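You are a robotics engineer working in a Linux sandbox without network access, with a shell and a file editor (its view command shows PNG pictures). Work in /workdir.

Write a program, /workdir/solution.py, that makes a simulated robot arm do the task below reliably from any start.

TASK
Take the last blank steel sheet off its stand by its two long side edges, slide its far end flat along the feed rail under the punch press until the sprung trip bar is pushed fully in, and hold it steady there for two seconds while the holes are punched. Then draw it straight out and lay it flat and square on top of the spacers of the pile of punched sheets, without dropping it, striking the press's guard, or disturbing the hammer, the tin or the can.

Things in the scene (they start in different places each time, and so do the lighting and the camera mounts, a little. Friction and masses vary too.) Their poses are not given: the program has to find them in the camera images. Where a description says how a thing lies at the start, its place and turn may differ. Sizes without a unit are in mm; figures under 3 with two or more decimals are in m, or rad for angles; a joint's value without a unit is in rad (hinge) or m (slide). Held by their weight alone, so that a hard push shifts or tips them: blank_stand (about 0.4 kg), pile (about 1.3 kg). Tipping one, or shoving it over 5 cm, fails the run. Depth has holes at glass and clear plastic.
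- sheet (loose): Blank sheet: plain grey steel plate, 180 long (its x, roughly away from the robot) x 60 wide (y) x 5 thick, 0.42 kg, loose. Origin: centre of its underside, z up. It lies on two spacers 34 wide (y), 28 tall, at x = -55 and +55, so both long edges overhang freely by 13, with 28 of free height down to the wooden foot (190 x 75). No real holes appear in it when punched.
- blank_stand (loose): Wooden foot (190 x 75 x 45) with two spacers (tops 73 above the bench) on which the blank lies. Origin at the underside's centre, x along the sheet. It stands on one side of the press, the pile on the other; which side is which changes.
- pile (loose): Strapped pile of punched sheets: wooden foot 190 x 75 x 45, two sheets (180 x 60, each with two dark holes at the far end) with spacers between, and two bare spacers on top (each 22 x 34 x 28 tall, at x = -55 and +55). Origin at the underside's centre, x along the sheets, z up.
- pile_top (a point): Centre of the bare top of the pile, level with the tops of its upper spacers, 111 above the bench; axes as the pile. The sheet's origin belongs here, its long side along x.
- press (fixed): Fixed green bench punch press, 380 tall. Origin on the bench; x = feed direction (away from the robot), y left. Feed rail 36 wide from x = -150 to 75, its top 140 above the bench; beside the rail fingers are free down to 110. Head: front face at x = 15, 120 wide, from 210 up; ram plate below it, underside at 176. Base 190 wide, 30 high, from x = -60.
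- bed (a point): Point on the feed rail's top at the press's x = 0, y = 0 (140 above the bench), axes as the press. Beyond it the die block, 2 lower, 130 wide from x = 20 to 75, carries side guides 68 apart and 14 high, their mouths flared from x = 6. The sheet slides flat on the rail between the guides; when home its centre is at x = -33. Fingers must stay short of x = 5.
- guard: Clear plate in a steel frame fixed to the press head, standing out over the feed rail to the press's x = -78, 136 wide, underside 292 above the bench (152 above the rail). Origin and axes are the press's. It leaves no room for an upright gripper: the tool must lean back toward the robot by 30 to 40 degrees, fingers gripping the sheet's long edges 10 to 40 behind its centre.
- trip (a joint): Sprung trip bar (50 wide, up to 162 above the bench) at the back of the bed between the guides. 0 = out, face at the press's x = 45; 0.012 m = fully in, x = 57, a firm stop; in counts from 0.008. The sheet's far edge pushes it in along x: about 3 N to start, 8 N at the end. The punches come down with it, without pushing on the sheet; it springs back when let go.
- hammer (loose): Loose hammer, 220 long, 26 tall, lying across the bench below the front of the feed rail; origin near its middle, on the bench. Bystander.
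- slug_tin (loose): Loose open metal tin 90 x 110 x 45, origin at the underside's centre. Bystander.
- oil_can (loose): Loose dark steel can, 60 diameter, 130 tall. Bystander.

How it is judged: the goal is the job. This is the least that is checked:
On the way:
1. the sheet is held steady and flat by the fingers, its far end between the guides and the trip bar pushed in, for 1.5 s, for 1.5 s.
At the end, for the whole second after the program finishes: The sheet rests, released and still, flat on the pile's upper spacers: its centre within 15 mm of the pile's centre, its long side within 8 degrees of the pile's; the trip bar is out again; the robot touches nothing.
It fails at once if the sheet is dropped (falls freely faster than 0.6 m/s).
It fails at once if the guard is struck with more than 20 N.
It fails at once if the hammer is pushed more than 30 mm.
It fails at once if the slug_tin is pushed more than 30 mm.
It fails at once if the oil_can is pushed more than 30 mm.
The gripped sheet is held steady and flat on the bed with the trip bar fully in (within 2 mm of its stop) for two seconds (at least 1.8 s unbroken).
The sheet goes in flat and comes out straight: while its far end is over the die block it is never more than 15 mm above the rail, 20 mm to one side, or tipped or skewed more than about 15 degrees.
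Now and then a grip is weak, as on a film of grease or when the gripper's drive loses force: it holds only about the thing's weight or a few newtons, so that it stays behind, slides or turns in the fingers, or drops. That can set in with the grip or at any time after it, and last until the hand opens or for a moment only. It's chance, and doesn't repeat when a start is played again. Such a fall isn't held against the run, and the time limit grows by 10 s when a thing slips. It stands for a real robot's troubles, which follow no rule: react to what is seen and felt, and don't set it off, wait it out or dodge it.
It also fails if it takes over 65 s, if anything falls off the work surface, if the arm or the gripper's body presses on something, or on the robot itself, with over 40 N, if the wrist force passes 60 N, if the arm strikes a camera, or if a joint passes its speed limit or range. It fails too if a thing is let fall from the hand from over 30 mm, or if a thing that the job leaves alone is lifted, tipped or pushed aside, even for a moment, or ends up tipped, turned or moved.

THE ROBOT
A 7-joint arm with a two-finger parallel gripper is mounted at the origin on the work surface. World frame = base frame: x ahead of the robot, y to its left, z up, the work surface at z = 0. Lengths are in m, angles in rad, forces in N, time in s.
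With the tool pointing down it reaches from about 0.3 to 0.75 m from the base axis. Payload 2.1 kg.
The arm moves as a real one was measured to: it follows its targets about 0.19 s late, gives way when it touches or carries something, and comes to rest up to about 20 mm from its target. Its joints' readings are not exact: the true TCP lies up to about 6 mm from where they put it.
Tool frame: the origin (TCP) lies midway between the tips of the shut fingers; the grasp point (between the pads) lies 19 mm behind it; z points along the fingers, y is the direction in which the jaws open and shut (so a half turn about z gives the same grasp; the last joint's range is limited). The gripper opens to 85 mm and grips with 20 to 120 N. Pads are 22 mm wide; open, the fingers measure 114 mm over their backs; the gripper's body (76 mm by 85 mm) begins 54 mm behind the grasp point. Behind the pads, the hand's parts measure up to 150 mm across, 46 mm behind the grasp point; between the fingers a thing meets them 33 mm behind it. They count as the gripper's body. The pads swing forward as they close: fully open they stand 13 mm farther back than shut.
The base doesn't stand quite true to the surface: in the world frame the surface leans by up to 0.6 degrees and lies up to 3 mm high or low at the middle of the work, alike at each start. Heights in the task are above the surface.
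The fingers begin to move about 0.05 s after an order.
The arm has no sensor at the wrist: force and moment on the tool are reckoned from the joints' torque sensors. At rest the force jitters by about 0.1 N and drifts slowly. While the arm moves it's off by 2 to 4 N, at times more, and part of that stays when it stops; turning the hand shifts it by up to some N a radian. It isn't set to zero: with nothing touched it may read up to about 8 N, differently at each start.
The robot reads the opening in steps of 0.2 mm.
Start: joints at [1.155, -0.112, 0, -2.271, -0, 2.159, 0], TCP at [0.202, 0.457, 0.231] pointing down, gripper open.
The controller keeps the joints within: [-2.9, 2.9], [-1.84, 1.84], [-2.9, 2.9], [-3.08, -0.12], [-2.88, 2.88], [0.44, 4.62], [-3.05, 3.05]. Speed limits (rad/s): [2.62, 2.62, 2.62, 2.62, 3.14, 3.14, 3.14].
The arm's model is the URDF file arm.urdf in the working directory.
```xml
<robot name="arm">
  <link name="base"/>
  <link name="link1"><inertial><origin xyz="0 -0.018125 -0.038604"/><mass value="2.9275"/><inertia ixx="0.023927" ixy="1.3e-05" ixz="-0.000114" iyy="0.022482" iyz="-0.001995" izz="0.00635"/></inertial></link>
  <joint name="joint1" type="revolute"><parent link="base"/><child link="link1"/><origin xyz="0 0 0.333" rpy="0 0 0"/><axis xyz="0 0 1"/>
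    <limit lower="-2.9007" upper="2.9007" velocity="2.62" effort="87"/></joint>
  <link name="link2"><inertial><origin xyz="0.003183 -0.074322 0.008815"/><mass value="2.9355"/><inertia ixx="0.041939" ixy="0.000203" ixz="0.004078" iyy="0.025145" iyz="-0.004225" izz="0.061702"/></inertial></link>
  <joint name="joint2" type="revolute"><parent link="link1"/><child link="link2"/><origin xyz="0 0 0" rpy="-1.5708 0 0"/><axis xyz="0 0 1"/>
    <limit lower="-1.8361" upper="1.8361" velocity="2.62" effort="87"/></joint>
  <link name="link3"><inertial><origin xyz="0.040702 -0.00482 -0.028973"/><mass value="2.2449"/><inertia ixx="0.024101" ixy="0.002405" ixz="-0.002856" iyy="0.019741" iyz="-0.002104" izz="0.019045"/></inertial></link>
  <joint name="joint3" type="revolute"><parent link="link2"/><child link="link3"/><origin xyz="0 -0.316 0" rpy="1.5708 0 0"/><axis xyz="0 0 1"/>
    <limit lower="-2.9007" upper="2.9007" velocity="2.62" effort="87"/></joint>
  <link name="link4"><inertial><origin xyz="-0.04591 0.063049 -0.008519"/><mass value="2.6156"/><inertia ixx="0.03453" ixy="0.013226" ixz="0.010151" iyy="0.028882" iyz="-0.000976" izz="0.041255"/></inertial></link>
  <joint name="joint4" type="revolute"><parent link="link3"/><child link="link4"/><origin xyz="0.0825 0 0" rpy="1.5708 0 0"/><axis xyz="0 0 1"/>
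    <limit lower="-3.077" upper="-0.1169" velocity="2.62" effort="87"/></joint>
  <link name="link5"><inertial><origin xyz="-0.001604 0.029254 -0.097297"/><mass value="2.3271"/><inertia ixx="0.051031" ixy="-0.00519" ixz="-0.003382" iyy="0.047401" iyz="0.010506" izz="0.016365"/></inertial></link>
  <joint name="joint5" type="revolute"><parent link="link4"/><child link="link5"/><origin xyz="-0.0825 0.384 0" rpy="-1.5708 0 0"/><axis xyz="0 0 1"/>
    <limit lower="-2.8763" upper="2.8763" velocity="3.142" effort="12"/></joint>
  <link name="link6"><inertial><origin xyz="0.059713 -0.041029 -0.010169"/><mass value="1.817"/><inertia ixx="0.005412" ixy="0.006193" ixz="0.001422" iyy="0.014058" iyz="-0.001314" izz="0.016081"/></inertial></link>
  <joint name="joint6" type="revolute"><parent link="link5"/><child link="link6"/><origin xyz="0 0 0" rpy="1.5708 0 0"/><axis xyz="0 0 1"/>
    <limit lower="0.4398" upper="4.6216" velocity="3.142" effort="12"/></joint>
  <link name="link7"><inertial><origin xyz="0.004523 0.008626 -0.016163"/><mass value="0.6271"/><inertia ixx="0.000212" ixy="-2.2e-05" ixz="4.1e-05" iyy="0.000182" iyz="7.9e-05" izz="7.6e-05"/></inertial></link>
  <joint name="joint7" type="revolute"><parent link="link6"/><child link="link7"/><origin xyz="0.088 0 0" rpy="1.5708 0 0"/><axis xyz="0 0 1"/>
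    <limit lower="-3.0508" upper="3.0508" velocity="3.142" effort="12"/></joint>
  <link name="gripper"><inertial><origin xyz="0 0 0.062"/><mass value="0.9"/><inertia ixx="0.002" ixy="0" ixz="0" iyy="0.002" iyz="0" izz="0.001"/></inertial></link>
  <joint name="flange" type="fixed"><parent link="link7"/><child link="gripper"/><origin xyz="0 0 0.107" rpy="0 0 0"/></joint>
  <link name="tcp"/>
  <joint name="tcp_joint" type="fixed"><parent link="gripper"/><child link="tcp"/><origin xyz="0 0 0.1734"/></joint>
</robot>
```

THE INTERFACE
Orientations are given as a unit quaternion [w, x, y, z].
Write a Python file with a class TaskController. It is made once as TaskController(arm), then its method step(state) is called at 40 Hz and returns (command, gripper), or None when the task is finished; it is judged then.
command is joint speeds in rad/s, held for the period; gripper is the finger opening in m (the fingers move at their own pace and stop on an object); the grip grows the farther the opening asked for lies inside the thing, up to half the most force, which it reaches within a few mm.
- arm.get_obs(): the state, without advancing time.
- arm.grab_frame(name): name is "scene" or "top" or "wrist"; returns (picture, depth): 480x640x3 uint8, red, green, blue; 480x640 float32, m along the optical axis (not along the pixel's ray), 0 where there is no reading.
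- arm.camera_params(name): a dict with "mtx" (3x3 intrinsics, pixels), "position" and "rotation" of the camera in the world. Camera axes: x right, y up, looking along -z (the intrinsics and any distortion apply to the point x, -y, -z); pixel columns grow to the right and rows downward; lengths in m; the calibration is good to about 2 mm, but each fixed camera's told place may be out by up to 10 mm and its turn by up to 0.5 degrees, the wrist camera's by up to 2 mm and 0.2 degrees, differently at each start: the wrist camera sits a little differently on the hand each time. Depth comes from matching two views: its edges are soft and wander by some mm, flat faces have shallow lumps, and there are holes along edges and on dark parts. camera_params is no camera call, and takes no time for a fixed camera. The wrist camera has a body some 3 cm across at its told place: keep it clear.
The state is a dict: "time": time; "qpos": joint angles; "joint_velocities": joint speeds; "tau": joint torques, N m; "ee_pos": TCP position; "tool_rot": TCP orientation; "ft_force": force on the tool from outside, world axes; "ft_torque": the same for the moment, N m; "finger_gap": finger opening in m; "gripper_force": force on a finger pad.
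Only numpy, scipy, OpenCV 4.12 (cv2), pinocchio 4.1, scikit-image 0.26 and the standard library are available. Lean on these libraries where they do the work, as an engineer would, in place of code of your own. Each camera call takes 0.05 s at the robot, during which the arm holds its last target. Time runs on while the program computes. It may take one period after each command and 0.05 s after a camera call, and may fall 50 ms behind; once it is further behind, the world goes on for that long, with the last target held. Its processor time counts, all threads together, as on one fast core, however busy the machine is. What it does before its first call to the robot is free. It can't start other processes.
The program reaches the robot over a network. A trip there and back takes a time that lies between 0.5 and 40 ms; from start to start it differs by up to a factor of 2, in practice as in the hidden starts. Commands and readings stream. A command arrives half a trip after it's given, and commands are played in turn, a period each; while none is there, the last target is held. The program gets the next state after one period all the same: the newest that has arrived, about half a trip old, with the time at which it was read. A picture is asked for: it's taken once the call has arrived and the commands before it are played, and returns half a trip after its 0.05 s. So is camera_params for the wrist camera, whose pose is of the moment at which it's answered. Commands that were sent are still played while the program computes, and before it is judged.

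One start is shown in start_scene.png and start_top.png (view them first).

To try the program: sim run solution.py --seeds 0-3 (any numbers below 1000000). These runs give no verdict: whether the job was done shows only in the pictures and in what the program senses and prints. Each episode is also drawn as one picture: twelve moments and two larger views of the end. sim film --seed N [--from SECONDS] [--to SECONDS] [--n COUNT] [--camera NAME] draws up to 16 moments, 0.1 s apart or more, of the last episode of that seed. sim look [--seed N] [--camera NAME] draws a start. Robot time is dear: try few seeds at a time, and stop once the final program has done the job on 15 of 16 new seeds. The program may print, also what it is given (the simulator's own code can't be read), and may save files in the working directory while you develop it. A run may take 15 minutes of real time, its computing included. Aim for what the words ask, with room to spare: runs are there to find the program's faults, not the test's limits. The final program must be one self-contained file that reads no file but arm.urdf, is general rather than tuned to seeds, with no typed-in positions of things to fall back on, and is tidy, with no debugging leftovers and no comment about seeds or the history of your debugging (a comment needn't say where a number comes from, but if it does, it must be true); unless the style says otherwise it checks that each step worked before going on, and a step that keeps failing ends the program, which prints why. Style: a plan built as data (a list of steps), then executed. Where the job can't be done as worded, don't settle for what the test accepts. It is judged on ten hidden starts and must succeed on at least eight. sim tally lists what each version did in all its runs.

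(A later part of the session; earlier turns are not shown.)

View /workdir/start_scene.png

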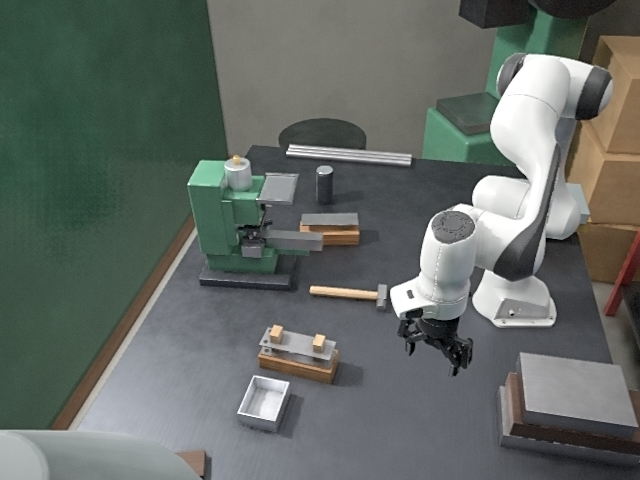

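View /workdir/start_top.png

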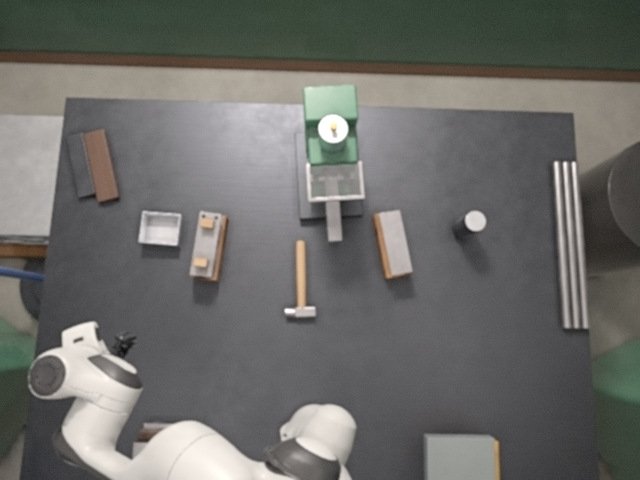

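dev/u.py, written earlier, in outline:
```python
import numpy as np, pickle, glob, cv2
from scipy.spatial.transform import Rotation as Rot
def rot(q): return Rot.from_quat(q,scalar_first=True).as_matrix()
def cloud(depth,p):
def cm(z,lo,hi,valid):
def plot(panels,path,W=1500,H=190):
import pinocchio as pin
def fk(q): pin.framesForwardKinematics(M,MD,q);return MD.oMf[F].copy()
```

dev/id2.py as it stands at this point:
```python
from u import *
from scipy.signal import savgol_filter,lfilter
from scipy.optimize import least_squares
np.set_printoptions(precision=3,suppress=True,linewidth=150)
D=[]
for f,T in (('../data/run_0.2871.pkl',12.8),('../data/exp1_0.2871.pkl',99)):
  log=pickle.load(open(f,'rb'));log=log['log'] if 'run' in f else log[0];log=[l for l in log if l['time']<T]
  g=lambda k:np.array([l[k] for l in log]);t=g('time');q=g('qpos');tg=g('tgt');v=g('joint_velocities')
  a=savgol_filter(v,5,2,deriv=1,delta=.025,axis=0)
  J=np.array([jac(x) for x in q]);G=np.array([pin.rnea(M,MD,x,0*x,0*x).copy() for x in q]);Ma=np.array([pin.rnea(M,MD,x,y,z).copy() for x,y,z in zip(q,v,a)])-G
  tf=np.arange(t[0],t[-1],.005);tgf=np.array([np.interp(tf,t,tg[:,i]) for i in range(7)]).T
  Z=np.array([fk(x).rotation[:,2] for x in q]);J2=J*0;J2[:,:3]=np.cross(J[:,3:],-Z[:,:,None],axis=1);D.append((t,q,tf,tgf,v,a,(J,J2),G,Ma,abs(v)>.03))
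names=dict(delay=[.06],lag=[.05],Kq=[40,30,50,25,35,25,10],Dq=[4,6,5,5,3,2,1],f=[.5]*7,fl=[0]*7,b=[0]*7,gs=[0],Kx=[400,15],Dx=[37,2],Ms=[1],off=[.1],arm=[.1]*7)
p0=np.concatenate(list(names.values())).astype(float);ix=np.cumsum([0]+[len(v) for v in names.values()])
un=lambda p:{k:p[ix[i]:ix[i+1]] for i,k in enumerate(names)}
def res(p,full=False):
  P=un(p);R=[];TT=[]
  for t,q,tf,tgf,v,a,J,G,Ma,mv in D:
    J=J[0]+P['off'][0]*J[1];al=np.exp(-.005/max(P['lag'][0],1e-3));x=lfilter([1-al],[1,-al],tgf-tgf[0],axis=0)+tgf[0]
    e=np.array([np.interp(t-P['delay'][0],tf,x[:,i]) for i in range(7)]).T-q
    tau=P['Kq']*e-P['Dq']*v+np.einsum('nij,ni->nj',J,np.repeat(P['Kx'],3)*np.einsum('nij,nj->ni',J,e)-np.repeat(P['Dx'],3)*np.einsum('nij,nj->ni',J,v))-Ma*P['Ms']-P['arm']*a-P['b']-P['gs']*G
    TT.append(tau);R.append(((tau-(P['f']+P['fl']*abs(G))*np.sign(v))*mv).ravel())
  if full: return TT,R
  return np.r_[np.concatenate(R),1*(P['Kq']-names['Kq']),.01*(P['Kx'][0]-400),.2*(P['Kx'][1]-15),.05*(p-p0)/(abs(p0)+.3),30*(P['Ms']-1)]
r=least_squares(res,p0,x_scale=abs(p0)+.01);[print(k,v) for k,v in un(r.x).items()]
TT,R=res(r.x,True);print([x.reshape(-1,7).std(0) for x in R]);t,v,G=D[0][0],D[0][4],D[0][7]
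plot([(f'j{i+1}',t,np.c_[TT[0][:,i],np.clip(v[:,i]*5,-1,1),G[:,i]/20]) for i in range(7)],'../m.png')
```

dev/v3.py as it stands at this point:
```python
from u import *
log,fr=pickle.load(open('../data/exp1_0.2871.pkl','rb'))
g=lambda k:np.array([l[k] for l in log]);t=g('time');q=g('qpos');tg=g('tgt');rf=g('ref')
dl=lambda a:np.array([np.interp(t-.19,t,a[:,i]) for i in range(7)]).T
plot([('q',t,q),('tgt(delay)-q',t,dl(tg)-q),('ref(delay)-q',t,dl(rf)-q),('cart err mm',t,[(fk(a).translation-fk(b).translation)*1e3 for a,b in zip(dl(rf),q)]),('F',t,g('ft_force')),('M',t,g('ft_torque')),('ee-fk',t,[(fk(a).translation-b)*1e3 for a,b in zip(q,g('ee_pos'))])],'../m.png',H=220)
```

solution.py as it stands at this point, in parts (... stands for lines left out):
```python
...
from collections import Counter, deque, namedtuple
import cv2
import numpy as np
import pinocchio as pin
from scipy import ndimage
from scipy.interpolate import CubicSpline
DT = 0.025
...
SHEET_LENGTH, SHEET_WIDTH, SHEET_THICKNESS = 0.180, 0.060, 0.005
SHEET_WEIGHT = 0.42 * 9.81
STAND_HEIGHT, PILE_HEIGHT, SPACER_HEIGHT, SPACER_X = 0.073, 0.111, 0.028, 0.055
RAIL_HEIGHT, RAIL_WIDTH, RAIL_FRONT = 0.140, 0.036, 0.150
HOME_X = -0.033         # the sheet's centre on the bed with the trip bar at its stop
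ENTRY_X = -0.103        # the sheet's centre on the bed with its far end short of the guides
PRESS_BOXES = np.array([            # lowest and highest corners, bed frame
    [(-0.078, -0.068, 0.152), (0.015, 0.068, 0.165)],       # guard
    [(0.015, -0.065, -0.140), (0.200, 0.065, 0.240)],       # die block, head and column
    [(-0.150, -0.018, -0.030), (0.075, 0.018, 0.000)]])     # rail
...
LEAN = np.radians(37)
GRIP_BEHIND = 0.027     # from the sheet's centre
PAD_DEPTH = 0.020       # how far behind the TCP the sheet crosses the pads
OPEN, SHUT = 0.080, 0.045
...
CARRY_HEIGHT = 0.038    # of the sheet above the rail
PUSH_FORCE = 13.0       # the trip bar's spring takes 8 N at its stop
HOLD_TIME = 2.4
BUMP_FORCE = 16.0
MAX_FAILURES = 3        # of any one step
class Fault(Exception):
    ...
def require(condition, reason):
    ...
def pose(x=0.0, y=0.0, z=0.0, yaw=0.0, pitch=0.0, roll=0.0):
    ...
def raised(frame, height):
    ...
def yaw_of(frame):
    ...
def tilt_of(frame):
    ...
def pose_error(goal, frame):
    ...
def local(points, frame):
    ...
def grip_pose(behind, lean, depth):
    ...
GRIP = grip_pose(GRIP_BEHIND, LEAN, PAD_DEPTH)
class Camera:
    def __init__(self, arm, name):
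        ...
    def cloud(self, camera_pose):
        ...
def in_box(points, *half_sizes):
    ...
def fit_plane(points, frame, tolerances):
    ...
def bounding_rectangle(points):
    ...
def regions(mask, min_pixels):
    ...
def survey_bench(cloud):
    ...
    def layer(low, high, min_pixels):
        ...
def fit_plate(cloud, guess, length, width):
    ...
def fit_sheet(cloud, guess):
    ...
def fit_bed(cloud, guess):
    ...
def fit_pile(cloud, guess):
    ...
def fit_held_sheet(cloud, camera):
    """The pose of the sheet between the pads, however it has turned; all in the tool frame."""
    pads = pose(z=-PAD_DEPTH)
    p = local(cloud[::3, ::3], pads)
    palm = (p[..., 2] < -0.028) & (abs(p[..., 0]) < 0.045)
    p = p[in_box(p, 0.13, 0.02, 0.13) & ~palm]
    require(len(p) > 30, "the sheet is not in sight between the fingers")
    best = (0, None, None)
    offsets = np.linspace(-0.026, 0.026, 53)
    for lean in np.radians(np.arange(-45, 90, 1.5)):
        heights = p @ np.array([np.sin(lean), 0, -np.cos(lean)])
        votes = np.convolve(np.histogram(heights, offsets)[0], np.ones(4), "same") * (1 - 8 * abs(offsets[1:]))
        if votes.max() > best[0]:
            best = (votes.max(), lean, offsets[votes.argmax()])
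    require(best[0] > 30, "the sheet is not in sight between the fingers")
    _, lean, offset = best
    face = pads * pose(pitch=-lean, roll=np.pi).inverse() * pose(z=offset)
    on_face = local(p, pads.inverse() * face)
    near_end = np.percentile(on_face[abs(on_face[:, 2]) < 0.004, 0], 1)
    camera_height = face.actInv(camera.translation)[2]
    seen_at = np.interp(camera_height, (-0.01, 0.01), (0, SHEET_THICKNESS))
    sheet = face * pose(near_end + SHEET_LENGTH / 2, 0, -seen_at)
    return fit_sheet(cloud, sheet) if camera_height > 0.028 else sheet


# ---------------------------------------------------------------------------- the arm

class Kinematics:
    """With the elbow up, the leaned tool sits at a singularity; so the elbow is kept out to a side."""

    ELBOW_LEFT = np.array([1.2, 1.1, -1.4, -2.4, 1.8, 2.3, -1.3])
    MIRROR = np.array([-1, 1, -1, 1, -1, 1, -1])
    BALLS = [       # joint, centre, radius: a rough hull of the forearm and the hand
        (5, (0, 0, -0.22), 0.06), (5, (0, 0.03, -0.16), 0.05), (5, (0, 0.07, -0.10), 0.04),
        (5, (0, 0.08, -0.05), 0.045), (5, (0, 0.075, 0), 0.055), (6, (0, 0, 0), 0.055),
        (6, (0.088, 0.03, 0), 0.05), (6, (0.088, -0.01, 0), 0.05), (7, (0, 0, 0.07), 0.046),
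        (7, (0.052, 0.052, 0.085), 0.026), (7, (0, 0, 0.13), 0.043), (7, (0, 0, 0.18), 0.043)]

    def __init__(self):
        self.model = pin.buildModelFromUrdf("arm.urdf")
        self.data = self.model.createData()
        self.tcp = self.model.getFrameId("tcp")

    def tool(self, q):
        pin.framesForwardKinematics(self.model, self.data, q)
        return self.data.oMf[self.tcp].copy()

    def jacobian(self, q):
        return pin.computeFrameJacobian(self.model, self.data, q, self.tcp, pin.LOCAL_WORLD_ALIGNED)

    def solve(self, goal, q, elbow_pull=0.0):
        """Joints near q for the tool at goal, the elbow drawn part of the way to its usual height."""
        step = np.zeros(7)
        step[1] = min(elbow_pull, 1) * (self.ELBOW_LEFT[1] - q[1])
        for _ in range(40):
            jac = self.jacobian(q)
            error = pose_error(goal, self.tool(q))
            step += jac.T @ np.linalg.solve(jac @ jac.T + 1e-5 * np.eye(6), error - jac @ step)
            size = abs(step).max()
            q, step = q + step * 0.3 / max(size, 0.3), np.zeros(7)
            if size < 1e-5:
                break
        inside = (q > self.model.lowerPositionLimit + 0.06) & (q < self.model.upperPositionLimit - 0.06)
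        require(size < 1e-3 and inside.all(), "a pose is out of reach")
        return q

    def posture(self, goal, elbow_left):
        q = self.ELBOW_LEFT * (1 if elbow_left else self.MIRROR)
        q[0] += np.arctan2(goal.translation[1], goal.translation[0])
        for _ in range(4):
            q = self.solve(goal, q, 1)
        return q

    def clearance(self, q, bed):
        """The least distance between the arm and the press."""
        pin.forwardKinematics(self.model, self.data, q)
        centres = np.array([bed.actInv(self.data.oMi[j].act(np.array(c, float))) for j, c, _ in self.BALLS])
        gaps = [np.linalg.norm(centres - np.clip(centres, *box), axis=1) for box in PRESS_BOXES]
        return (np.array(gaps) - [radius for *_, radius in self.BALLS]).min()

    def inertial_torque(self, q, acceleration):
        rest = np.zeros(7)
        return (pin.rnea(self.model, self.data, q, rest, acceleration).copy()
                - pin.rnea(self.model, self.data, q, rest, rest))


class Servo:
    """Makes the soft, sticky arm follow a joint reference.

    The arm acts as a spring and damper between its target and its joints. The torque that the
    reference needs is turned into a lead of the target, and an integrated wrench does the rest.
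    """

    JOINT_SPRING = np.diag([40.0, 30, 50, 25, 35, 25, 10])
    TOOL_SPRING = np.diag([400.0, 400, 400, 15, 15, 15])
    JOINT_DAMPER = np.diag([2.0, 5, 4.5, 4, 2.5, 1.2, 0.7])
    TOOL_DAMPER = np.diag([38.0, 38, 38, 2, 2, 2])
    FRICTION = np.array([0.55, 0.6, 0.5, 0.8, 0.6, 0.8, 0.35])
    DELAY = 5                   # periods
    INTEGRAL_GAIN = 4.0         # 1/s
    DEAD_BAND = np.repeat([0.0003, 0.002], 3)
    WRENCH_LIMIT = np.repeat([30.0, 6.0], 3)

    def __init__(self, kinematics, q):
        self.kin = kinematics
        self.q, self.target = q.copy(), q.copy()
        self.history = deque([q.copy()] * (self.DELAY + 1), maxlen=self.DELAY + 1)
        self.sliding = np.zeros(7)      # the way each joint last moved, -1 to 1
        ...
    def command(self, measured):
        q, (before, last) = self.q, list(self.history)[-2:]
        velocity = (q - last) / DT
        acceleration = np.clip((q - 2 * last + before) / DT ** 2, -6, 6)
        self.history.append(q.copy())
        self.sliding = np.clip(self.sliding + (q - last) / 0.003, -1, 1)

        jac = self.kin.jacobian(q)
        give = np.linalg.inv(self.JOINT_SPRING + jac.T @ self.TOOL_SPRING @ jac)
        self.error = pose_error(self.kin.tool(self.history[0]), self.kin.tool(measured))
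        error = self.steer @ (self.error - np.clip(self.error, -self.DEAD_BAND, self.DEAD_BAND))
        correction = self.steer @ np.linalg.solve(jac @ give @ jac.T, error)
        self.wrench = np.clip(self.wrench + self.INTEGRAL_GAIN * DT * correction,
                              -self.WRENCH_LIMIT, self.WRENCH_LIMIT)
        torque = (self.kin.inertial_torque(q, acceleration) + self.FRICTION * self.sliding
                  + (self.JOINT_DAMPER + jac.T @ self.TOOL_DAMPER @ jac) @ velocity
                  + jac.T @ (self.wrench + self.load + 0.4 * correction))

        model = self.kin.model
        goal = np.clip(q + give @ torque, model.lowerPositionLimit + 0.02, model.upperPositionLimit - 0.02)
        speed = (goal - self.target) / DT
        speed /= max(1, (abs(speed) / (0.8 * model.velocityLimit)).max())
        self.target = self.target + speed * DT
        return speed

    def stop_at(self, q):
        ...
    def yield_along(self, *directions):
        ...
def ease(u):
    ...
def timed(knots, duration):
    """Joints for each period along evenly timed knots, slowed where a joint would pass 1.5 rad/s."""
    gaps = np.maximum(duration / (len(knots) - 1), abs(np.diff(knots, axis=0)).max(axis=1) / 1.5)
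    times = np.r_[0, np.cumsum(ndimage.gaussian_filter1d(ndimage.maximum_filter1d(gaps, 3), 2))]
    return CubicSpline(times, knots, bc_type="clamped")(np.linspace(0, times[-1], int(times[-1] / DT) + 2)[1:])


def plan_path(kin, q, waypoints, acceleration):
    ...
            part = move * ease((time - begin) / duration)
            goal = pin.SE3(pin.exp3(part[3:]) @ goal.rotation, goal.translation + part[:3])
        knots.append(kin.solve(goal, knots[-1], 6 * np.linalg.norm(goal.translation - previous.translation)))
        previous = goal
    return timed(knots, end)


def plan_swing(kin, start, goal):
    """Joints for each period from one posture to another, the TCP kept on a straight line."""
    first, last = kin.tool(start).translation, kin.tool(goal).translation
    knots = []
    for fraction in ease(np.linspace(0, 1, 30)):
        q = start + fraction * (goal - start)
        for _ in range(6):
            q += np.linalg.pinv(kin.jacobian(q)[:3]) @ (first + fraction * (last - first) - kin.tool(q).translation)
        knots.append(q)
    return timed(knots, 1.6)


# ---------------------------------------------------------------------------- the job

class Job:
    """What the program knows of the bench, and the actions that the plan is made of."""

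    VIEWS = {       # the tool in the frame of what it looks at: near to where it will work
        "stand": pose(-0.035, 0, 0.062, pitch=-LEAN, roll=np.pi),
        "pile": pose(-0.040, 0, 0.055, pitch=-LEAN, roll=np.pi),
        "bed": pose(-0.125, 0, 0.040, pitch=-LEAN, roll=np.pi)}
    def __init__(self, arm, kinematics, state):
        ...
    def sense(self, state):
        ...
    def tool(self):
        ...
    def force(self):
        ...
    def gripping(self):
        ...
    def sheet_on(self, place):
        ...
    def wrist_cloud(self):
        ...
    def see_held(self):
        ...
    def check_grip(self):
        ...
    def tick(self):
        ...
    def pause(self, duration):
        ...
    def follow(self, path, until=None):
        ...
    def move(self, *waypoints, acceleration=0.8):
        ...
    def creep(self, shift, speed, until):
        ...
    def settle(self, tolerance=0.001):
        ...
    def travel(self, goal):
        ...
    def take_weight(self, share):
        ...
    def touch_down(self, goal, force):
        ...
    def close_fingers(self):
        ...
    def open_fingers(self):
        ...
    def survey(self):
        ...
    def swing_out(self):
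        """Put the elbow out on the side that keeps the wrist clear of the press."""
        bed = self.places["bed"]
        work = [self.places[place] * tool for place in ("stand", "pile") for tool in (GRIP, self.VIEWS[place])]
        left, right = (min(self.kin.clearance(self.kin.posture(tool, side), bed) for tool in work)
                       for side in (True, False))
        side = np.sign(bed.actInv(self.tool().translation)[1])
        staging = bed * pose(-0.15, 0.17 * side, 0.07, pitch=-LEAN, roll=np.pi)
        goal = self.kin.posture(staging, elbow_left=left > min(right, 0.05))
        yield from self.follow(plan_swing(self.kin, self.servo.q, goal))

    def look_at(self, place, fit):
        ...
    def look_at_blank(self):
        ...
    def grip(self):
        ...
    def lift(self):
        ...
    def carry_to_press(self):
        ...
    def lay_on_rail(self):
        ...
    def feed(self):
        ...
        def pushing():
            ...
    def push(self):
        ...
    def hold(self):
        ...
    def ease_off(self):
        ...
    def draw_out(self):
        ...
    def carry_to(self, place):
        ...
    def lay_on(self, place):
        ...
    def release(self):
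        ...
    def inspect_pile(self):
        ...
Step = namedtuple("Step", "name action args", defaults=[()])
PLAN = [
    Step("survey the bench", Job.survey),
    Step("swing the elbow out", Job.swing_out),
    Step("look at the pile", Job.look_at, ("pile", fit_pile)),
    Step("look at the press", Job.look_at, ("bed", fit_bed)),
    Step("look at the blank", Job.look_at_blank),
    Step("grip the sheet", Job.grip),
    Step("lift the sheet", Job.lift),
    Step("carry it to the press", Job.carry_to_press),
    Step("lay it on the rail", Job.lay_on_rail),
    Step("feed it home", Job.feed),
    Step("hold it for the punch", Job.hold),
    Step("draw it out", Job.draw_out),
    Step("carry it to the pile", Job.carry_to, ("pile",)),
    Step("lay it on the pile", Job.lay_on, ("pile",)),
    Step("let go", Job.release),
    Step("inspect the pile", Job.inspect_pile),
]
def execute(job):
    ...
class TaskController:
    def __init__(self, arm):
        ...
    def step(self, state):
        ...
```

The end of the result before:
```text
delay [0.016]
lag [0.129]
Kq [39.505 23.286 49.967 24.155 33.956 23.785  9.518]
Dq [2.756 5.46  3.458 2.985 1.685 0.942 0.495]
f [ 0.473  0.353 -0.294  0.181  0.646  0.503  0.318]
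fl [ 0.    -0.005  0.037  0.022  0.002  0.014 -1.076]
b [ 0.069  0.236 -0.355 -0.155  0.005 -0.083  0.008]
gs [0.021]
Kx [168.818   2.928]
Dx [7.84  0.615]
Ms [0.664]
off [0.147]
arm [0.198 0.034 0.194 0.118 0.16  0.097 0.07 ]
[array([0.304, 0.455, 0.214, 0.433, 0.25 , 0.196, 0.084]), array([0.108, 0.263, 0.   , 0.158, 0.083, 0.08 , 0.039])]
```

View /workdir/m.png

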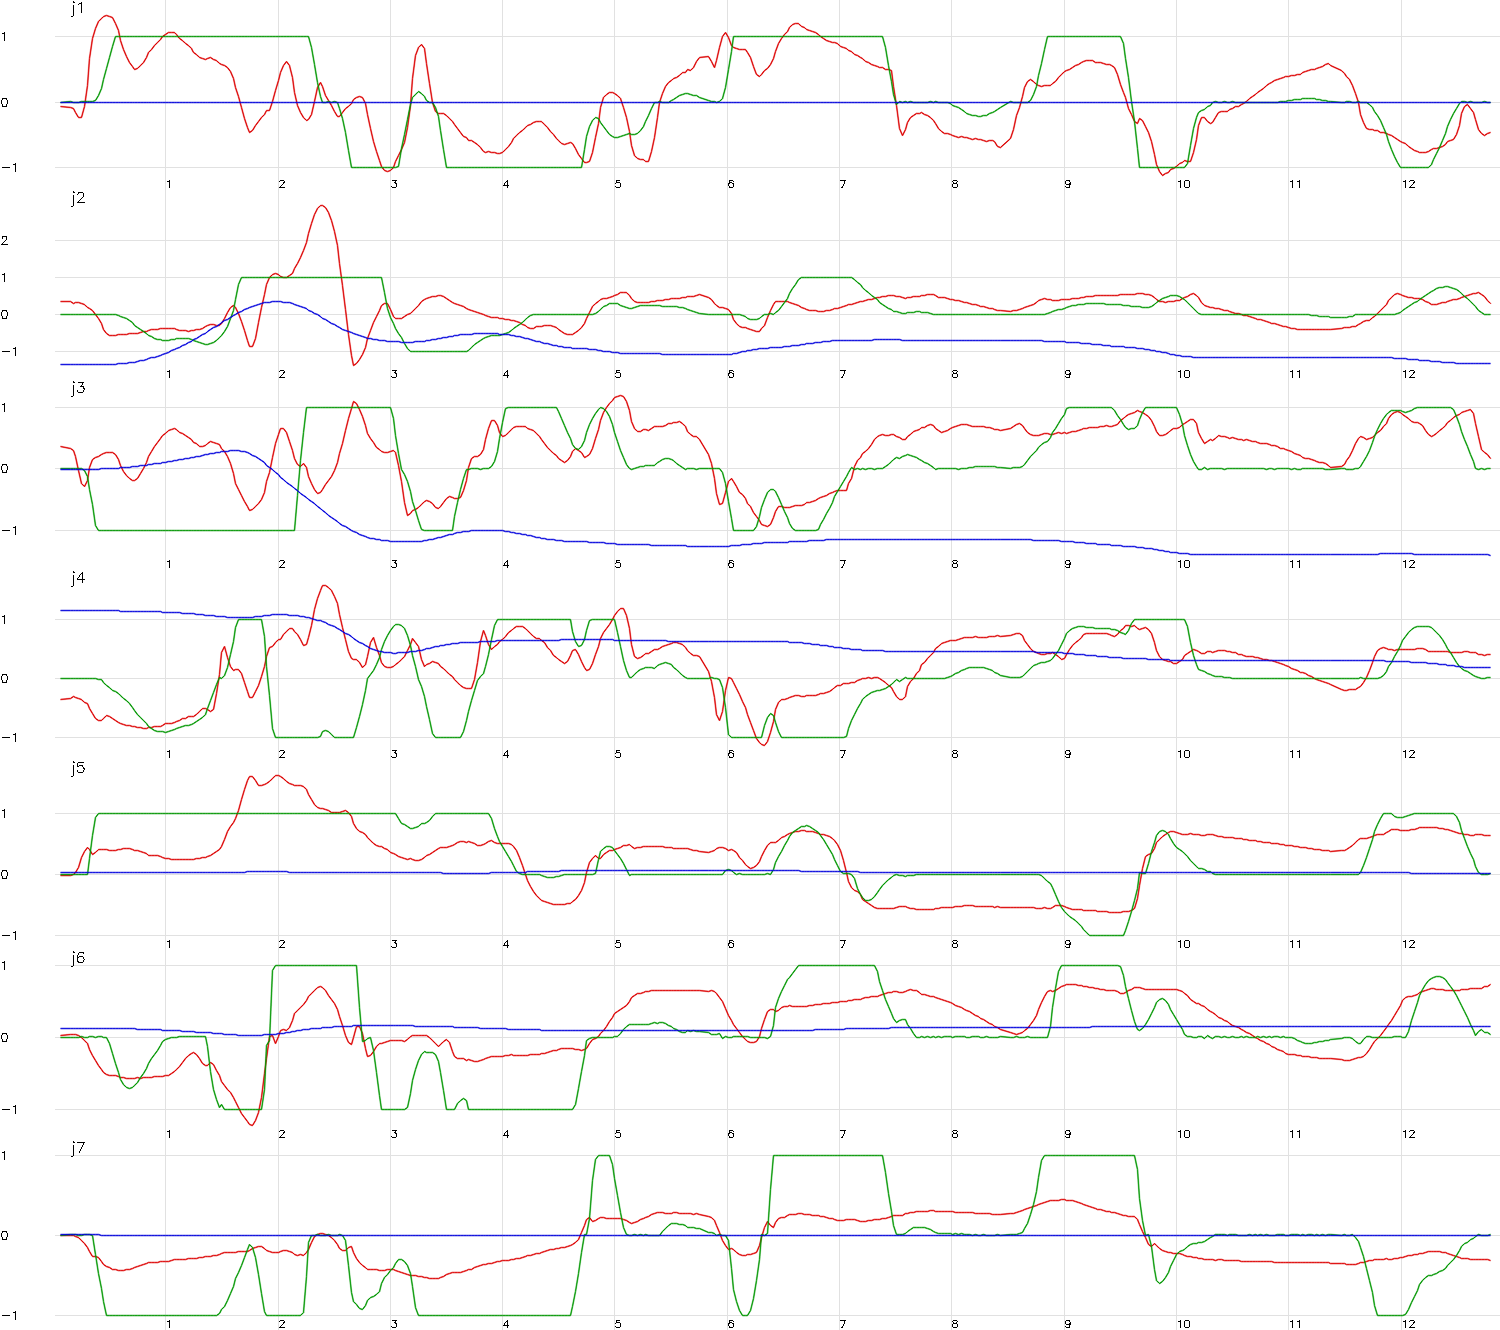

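```bash
cd /workdir/dev; cat > id3.py <<'E'
import os;os.environ['OMP_NUM_THREADS']='1'
from u import *
import sys
np.set_printoptions(precision=3,suppress=True,linewidth=150)
h=.00625;SEG=[]
for f,T in (('../data/run_0.2871.pkl',12.8),('../data/exp1_0.2871.pkl',99)):
  log=pickle.load(open(f,'rb'));log=log['log'] if 'run' in f else log[0];log=[l for l in log if l['time']<T]
  g=lambda k:np.array([l[k] for l in log]);t=g('time');tf=np.arange(t[0],t[-1],h)
  I=lambda a,tt=t:np.array([np.interp(tf,tt,a[:,i]) for i in range(7)]).T
  q=I(g('qpos'));v=I(g('joint_velocities'));tg=g('tgt')
  tt=np.c_[t,t+.0249].ravel();tg=I(np.stack([np.r_[tg[:1],tg[:-1]],tg],1).reshape(-1,7),tt)
  J=np.array([jac(x) for x in q]);Z=np.array([fk(x).rotation[:,2] for x in q]);J2=J*0;J2[:,:3]=np.cross(J[:,3:],-Z[:,:,None],axis=1)
  G=np.array([pin.rnea(M,MD,x,0*x,0*x).copy() for x in q]);C=np.array([pin.rnea(M,MD,x,y,0*y).copy() for x,y in zip(q,v)])-G
  Mm=np.array([pin.crba(M,MD,x).copy() for x in q]);Mm=np.triu(Mm)+np.triu(Mm,1).transpose(0,2,1)
  SEG.append((tf,q,tg,J,J2,G,C,Mm))
names=dict(delay=[.03],lag=[.06],Kq=[40,30,50,25,35,25,10],Dq=[4,6,5,5,3,2,1],f=[.6,.6,.6,.6,.6,.6,.4],fl=[0]*4,b=[0]*7,gs=[0],Kx=[400,15],Dx=[37,2],off=[.17],arm=[.2]*7)
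sc=dict(delay=[.05],lag=[.05],Kq=[10]*7,Dq=[2]*7,f=[.5]*7,fl=[.03]*4,b=[.5]*7,gs=[.03],Kx=[200,10],Dx=[20,2],off=[.1],arm=[.2]*7)
p0=np.concatenate(list(names.values())).astype(float);S=np.concatenate(list(sc.values())).astype(float);ix=np.cumsum([0]+[len(v) for v in names.values()])
un=lambda p:{k:p[...,ix[i]:ix[i+1]] for i,k in enumerate(names)}
def sim(p):
  P=un(p);B=len(p);out=[];E=np.eye(7);Kx=np.repeat(P['Kx'],3,1);Dx=np.repeat(P['Dx'],3,1);fl=np.c_[P['fl'][:,:1]*0,P['fl'][:,:3],np.repeat(P['fl'][:,3:],3,1)]
  for tf,qm,tg,J1,J2,G,C,Mm in SEG:
    q=np.tile(qm[0],(B,1));v=q*0;x=q.copy();fr=q*0;al=1-np.exp(-h/np.maximum(P['lag'],1e-3));o=[]
    for k in range(len(tf)):
      kk=np.clip(k-P['delay'][:,0]/h,0,len(tf)-2);k0=kk.astype(int);u=tg[k0]+(kk-k0)[:,None]*(tg[k0+1]-tg[k0]);x+=al*(u-x)
      J=J1[k]+P['off'][:,:,None]*J2[k];Jt=J.transpose(0,2,1)
      K=P['Kq'][:,:,None]*E+(Jt*Kx[:,None])@J;D=P['Dq'][:,:,None]*E+(Jt*Dx[:,None])@J
      Mk=Mm[k]+abs(P['arm'])[:,:,None]*E;A=Mk+h*D
      rhs=(Mk@v[...,None]+h*K@(x-q)[...,None])[...,0]-h*(C[k]+P['b']+P['gs']*G[k])
      F=h*(P['f']+fl*abs(G[k]));Ai=np.linalg.inv(A);v=(Ai@(rhs-fr)[...,None])[...,0]
      for _ in range(2):
        for i in range(7):
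          n=np.clip(fr[:,i]+v[:,i]/Ai[:,i,i],-F[:,i],F[:,i]);v-=Ai[:,:,i]*(n-fr[:,i])[:,None];fr[:,i]=n
      q=q+h*v
      if k%8==0:o.append(q-qm[k])
    out.append(np.stack(o,1))
  return np.concatenate(out,1)
p=p0.copy()
for it in range(12):
  R=sim(np.vstack([p,p+np.diag(S*.02)])).reshape(len(p)+1,-1);r=R[0];w=1/np.sqrt(1+(r/.004)**2)**.5
  Jm=(R[1:]-r).T/.02*w[:,None];lam=.01
  H=Jm.T@Jm+lam**2*np.eye(len(p));g=Jm.T@(r*w)+lam**2*(p-p0)/S
  c=np.array([p-S*np.linalg.solve(H+m*np.eye(len(p)),g) for m in(0,1e-4,1e-3,1e-2,.1,1)]);Rc=sim(c);cost=np.sqrt(1+(Rc/.004)**2).mean((1,2));p=c[np.nanargmin(cost)]
  print(it,Rc[np.nanargmin(cost)].std(0)*1e3,flush=True)
[print(k,v) for k,v in un(p).items()];pickle.dump(un(p),open('plant.pkl','wb'))
e=sim(p[None])[0];plot([(f'j{i+1}',np.arange(len(e))*.05,e[:,i]) for i in range(7)],'../m.png',H=140)
E
time python3 id3.py
```

View /workdir/m.png

```text
0 [ 1.634 16.185  2.213  2.922  3.288  3.606  7.323]
1 [ 1.047 13.472  1.303  2.729  1.208  3.226  2.413]
2 [ 0.914 12.577  1.237  2.777  1.04   3.201  1.44 ]
3 [ 0.879 12.123  1.235  2.842  1.046  3.202  1.38 ]
4 [ 0.873 11.866  1.241  2.889  1.057  3.198  1.375]
5 [ 0.872 11.682  1.248  2.919  1.068  3.198  1.377]
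6 [ 0.871 11.566  1.253  2.938  1.075  3.199  1.381]
7 [ 0.877 11.504  1.256  2.945  1.081  3.202  1.385]
8 [ 0.873 11.465  1.258  2.958  1.083  3.197  1.385]
9 [ 0.875 11.43   1.261  2.962  1.086  3.195  1.39 ]
10 [ 0.875 11.41   1.261  2.966  1.088  3.193  1.392]
11 [ 0.878 11.408  1.26   2.968  1.089  3.19   1.395]
delay [0.055]
lag [0.025]
Kq [41.747 25.333 56.791 30.101 37.487 24.451 10.258]
Dq [4.703 7.171 5.95  5.656 3.351 1.895 0.916]
f [0.846 0.423 0.709 1.022 0.776 0.826 0.425]
fl [ 0.018  0.01  -0.003 -0.033]
b [ 0.055  0.215  0.058 -0.565  0.025 -0.193  0.039]
gs [0.034]
Kx [413.336  11.839]
Dx [37.166  1.755]
off [0.157]
arm [0.184 0.12  0.151 0.099 0.049 0.051 0.047]

real	0m50.473s
user	0m50.303s
sys	0m0.152s
```

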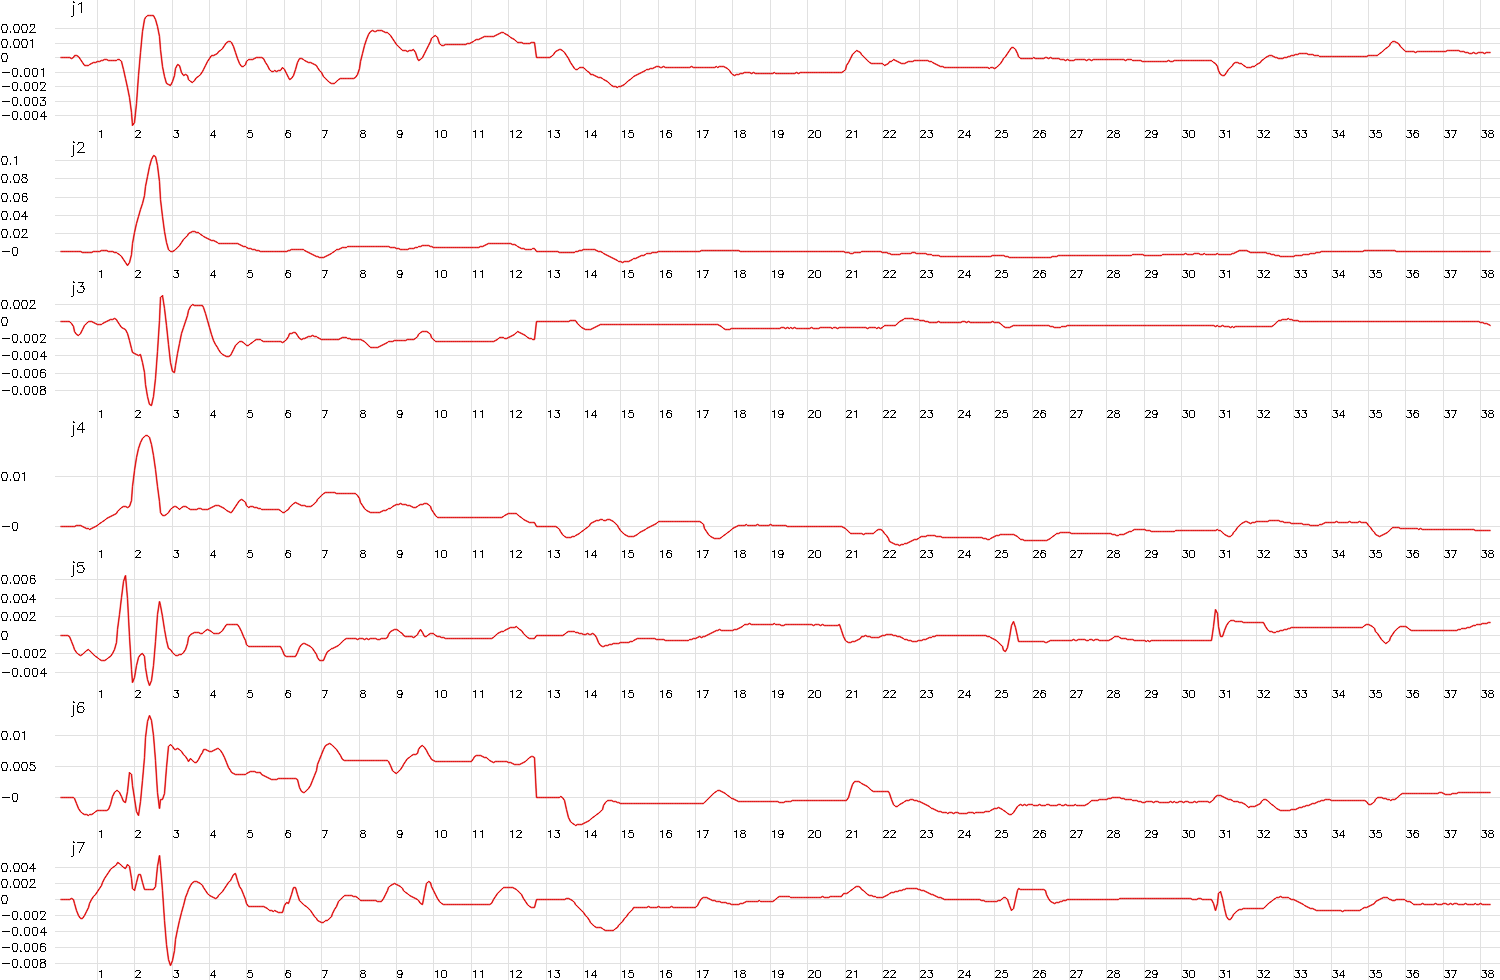

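```bash
cd /workdir; python3 - <<'E'
s=open('solution.py').read()
a=s.index('    JOINT_SPRING = ');b=s.index('    DEAD_BAND')
s=s[:a]+'''    JOINT_SPRING = np.diag([40.0, 30, 50, 25, 35, 25, 10])
    FLANGE_SPRING = np.diag([400.0, 400, 400, 15, 15, 15])
    JOINT_DAMPER = np.diag([4.4, 6.8, 5.4, 5.2, 3.2, 2.0, 0.95])
    FLANGE_DAMPER = np.diag([37.0, 37, 37, 2, 2, 2])
    ROTOR_INERTIA = np.array([0.18, 0.12, 0.15, 0.10, 0.05, 0.05, 0.05])
    FRICTION = np.array([0.75, 0.7, 0.75, 0.85, 0.65, 0.7, 0.38])
    DELAY = 4                   # periods
    PROPORTIONAL_GAIN = 0.4
    INTEGRAL_GAIN = 4.0         # 1/s
'''+s[b:]
s=s.replace('''        jac = self.kin.jacobian(q)
        give = np.linalg.inv(self.JOINT_SPRING + jac.T @ self.TOOL_SPRING @ jac)''','''        jac, flange = self.kin.jacobian(q), self.kin.jacobian(q, "gripper")
        give = np.linalg.inv(self.JOINT_SPRING + flange.T @ self.FLANGE_SPRING @ flange)''')
s=s.replace('''        torque = (self.kin.inertial_torque(q, acceleration) + self.FRICTION * self.sliding
                  + (self.JOINT_DAMPER + jac.T @ self.TOOL_DAMPER @ jac) @ velocity
                  + jac.T @ (self.wrench + self.load + 0.4 * correction))''','''        torque = (self.kin.inertial_torque(q, velocity, acceleration) + self.ROTOR_INERTIA * acceleration
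                  + (self.JOINT_DAMPER + flange.T @ self.FLANGE_DAMPER @ flange) @ velocity
                  + self.FRICTION * self.sliding
                  + jac.T @ (self.wrench + self.load + self.PROPORTIONAL_GAIN * correction))''')
s=s.replace('''    def jacobian(self, q):
        return pin.computeFrameJacobian(self.model, self.data, q, self.tcp, pin.LOCAL_WORLD_ALIGNED)''','''    def jacobian(self, q, frame="tcp"):
        return pin.computeFrameJacobian(self.model, self.data, q, self.model.getFrameId(frame),
                                        pin.LOCAL_WORLD_ALIGNED)''')
s=s.replace('''    def inertial_torque(self, q, acceleration):
        rest = np.zeros(7)
        return (pin.rnea(self.model, self.data, q, rest, acceleration).copy()
                - pin.rnea(self.model, self.data, q, rest, rest))''','''    def inertial_torque(self, q, velocity, acceleration):
        return (pin.rnea(self.model, self.data, q, velocity, acceleration).copy()
                - pin.computeGeneralizedGravity(self.model, self.data, q))''')
s=s.replace('''    DEAD_BAND = np''','''    STICK = 0.003
    DEAD_BAND = np''').replace("(q - last) / 0.003","(q - last) / self.STICK")
a=s.index('def plan_swing');b=s.index('# ---------------------------------------------------------------------------- the job')
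s=s[:a]+'''def plan_swing(kin, start, goal):
    """Joints for each period from one posture to another, the TCP kept on a straight line."""
    first, last = kin.tool(start).translation, kin.tool(goal).translation
    fractions = ease(np.linspace(0, 1, 25))
    knots = start + np.outer(fractions, goal - start)
    for _ in range(12):
        knots[1:-1] = ndimage.gaussian_filter1d(knots, 1, axis=0, mode="nearest")[1:-1]
        for q, fraction in zip(knots, fractions):
            q += np.linalg.pinv(kin.jacobian(q)[:3]) @ (first + fraction * (last - first) - kin.tool(q).translation)
    return timed(knots, 1.6)


'''+s[b:]
s=s.replace('''slowed where a joint would pass 1.5 rad/s."""''','''slowed where a joint would be too fast."""
    top_speeds = np.array([1.4, 1.0, 1.4, 1.4, 1.6, 1.6, 1.6])''').replace("abs(np.diff(knots, axis=0)).max(axis=1) / 1.5)","abs(np.diff(knots, axis=0) / top_speeds).max(axis=1))")
s=s.replace("pose(-0.15, 0.17 * side, 0.07,","pose(-0.14, 0.24 * side, 0.09,")
open('solution.py','w').write(s)
E
python3 dev/offl.py | tail -n +5
sed -i 's/^    ELBOW_LEFT = .*/    ELBOW_LEFT = np.array([1.2 - np.pi, -1.15, np.pi - 1.4, -2.4, 1.8, 2.3, -1.3])/' solution.py; python3 dev/offl.py | tail -n +5
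```

```text
left 0.895
clear [[106.  47.  47.  42.  40.  46.  41.  30.  21.  21.  33.  31.]
 [110.  61.  65.  68.  57.  57.  63.  30.  21.  21.  60.  55.]
 [115.  67.  68.  68.  77.  78.  65.  30.  21.  21.  65.  79.]]
T [[2.65  1.913 1.562 1.775 0.775 0.375 1.925 0.525 0.725 1.025 1.775 0.525]
 [2.925 2.95  2.2   2.4   0.775 0.375 2.625 0.525 0.725 1.025 2.225 0.525]]
swing minz 0 0.22994268897909287 minr 0.42248408115280883
swing minz 1 0.2299739035136947 minr 0.43934559690152725
qrange [-2.511 -0.171 -2.17  -2.949 -2.131  1.634 -2.148] [ 2.744  1.364  2.232 -1.975  2.213  2.819  1.976]
left 0.11
clear [[167.  47.  47.  42.  40.  46.  41.  30.  21.  21.  33.  31.]
 [167.  61.  65.  68.  57.  57.  63.  30.  21.  21.  60.  55.]
 [167.  67.  68.  68.  75.  75.  65.  30.  21.  21.  65.  77.]]
T [[2.05  1.9   1.562 1.775 0.775 0.375 1.925 0.525 0.725 1.025 1.775 0.525]
 [2.5   2.95  2.2   2.375 0.775 0.375 2.575 0.525 0.725 1.025 2.225 0.525]]
swing minz 0 0.22999464158907104 minr 0.4395765108451729
swing minz 1 0.22998816947034334 minr 0.4225420586072505
qrange [-2.658 -1.406 -1.9   -2.949 -2.146  1.714 -2.131] [ 2.518 -0.112  1.917 -1.978  2.223  2.737  1.957]
```

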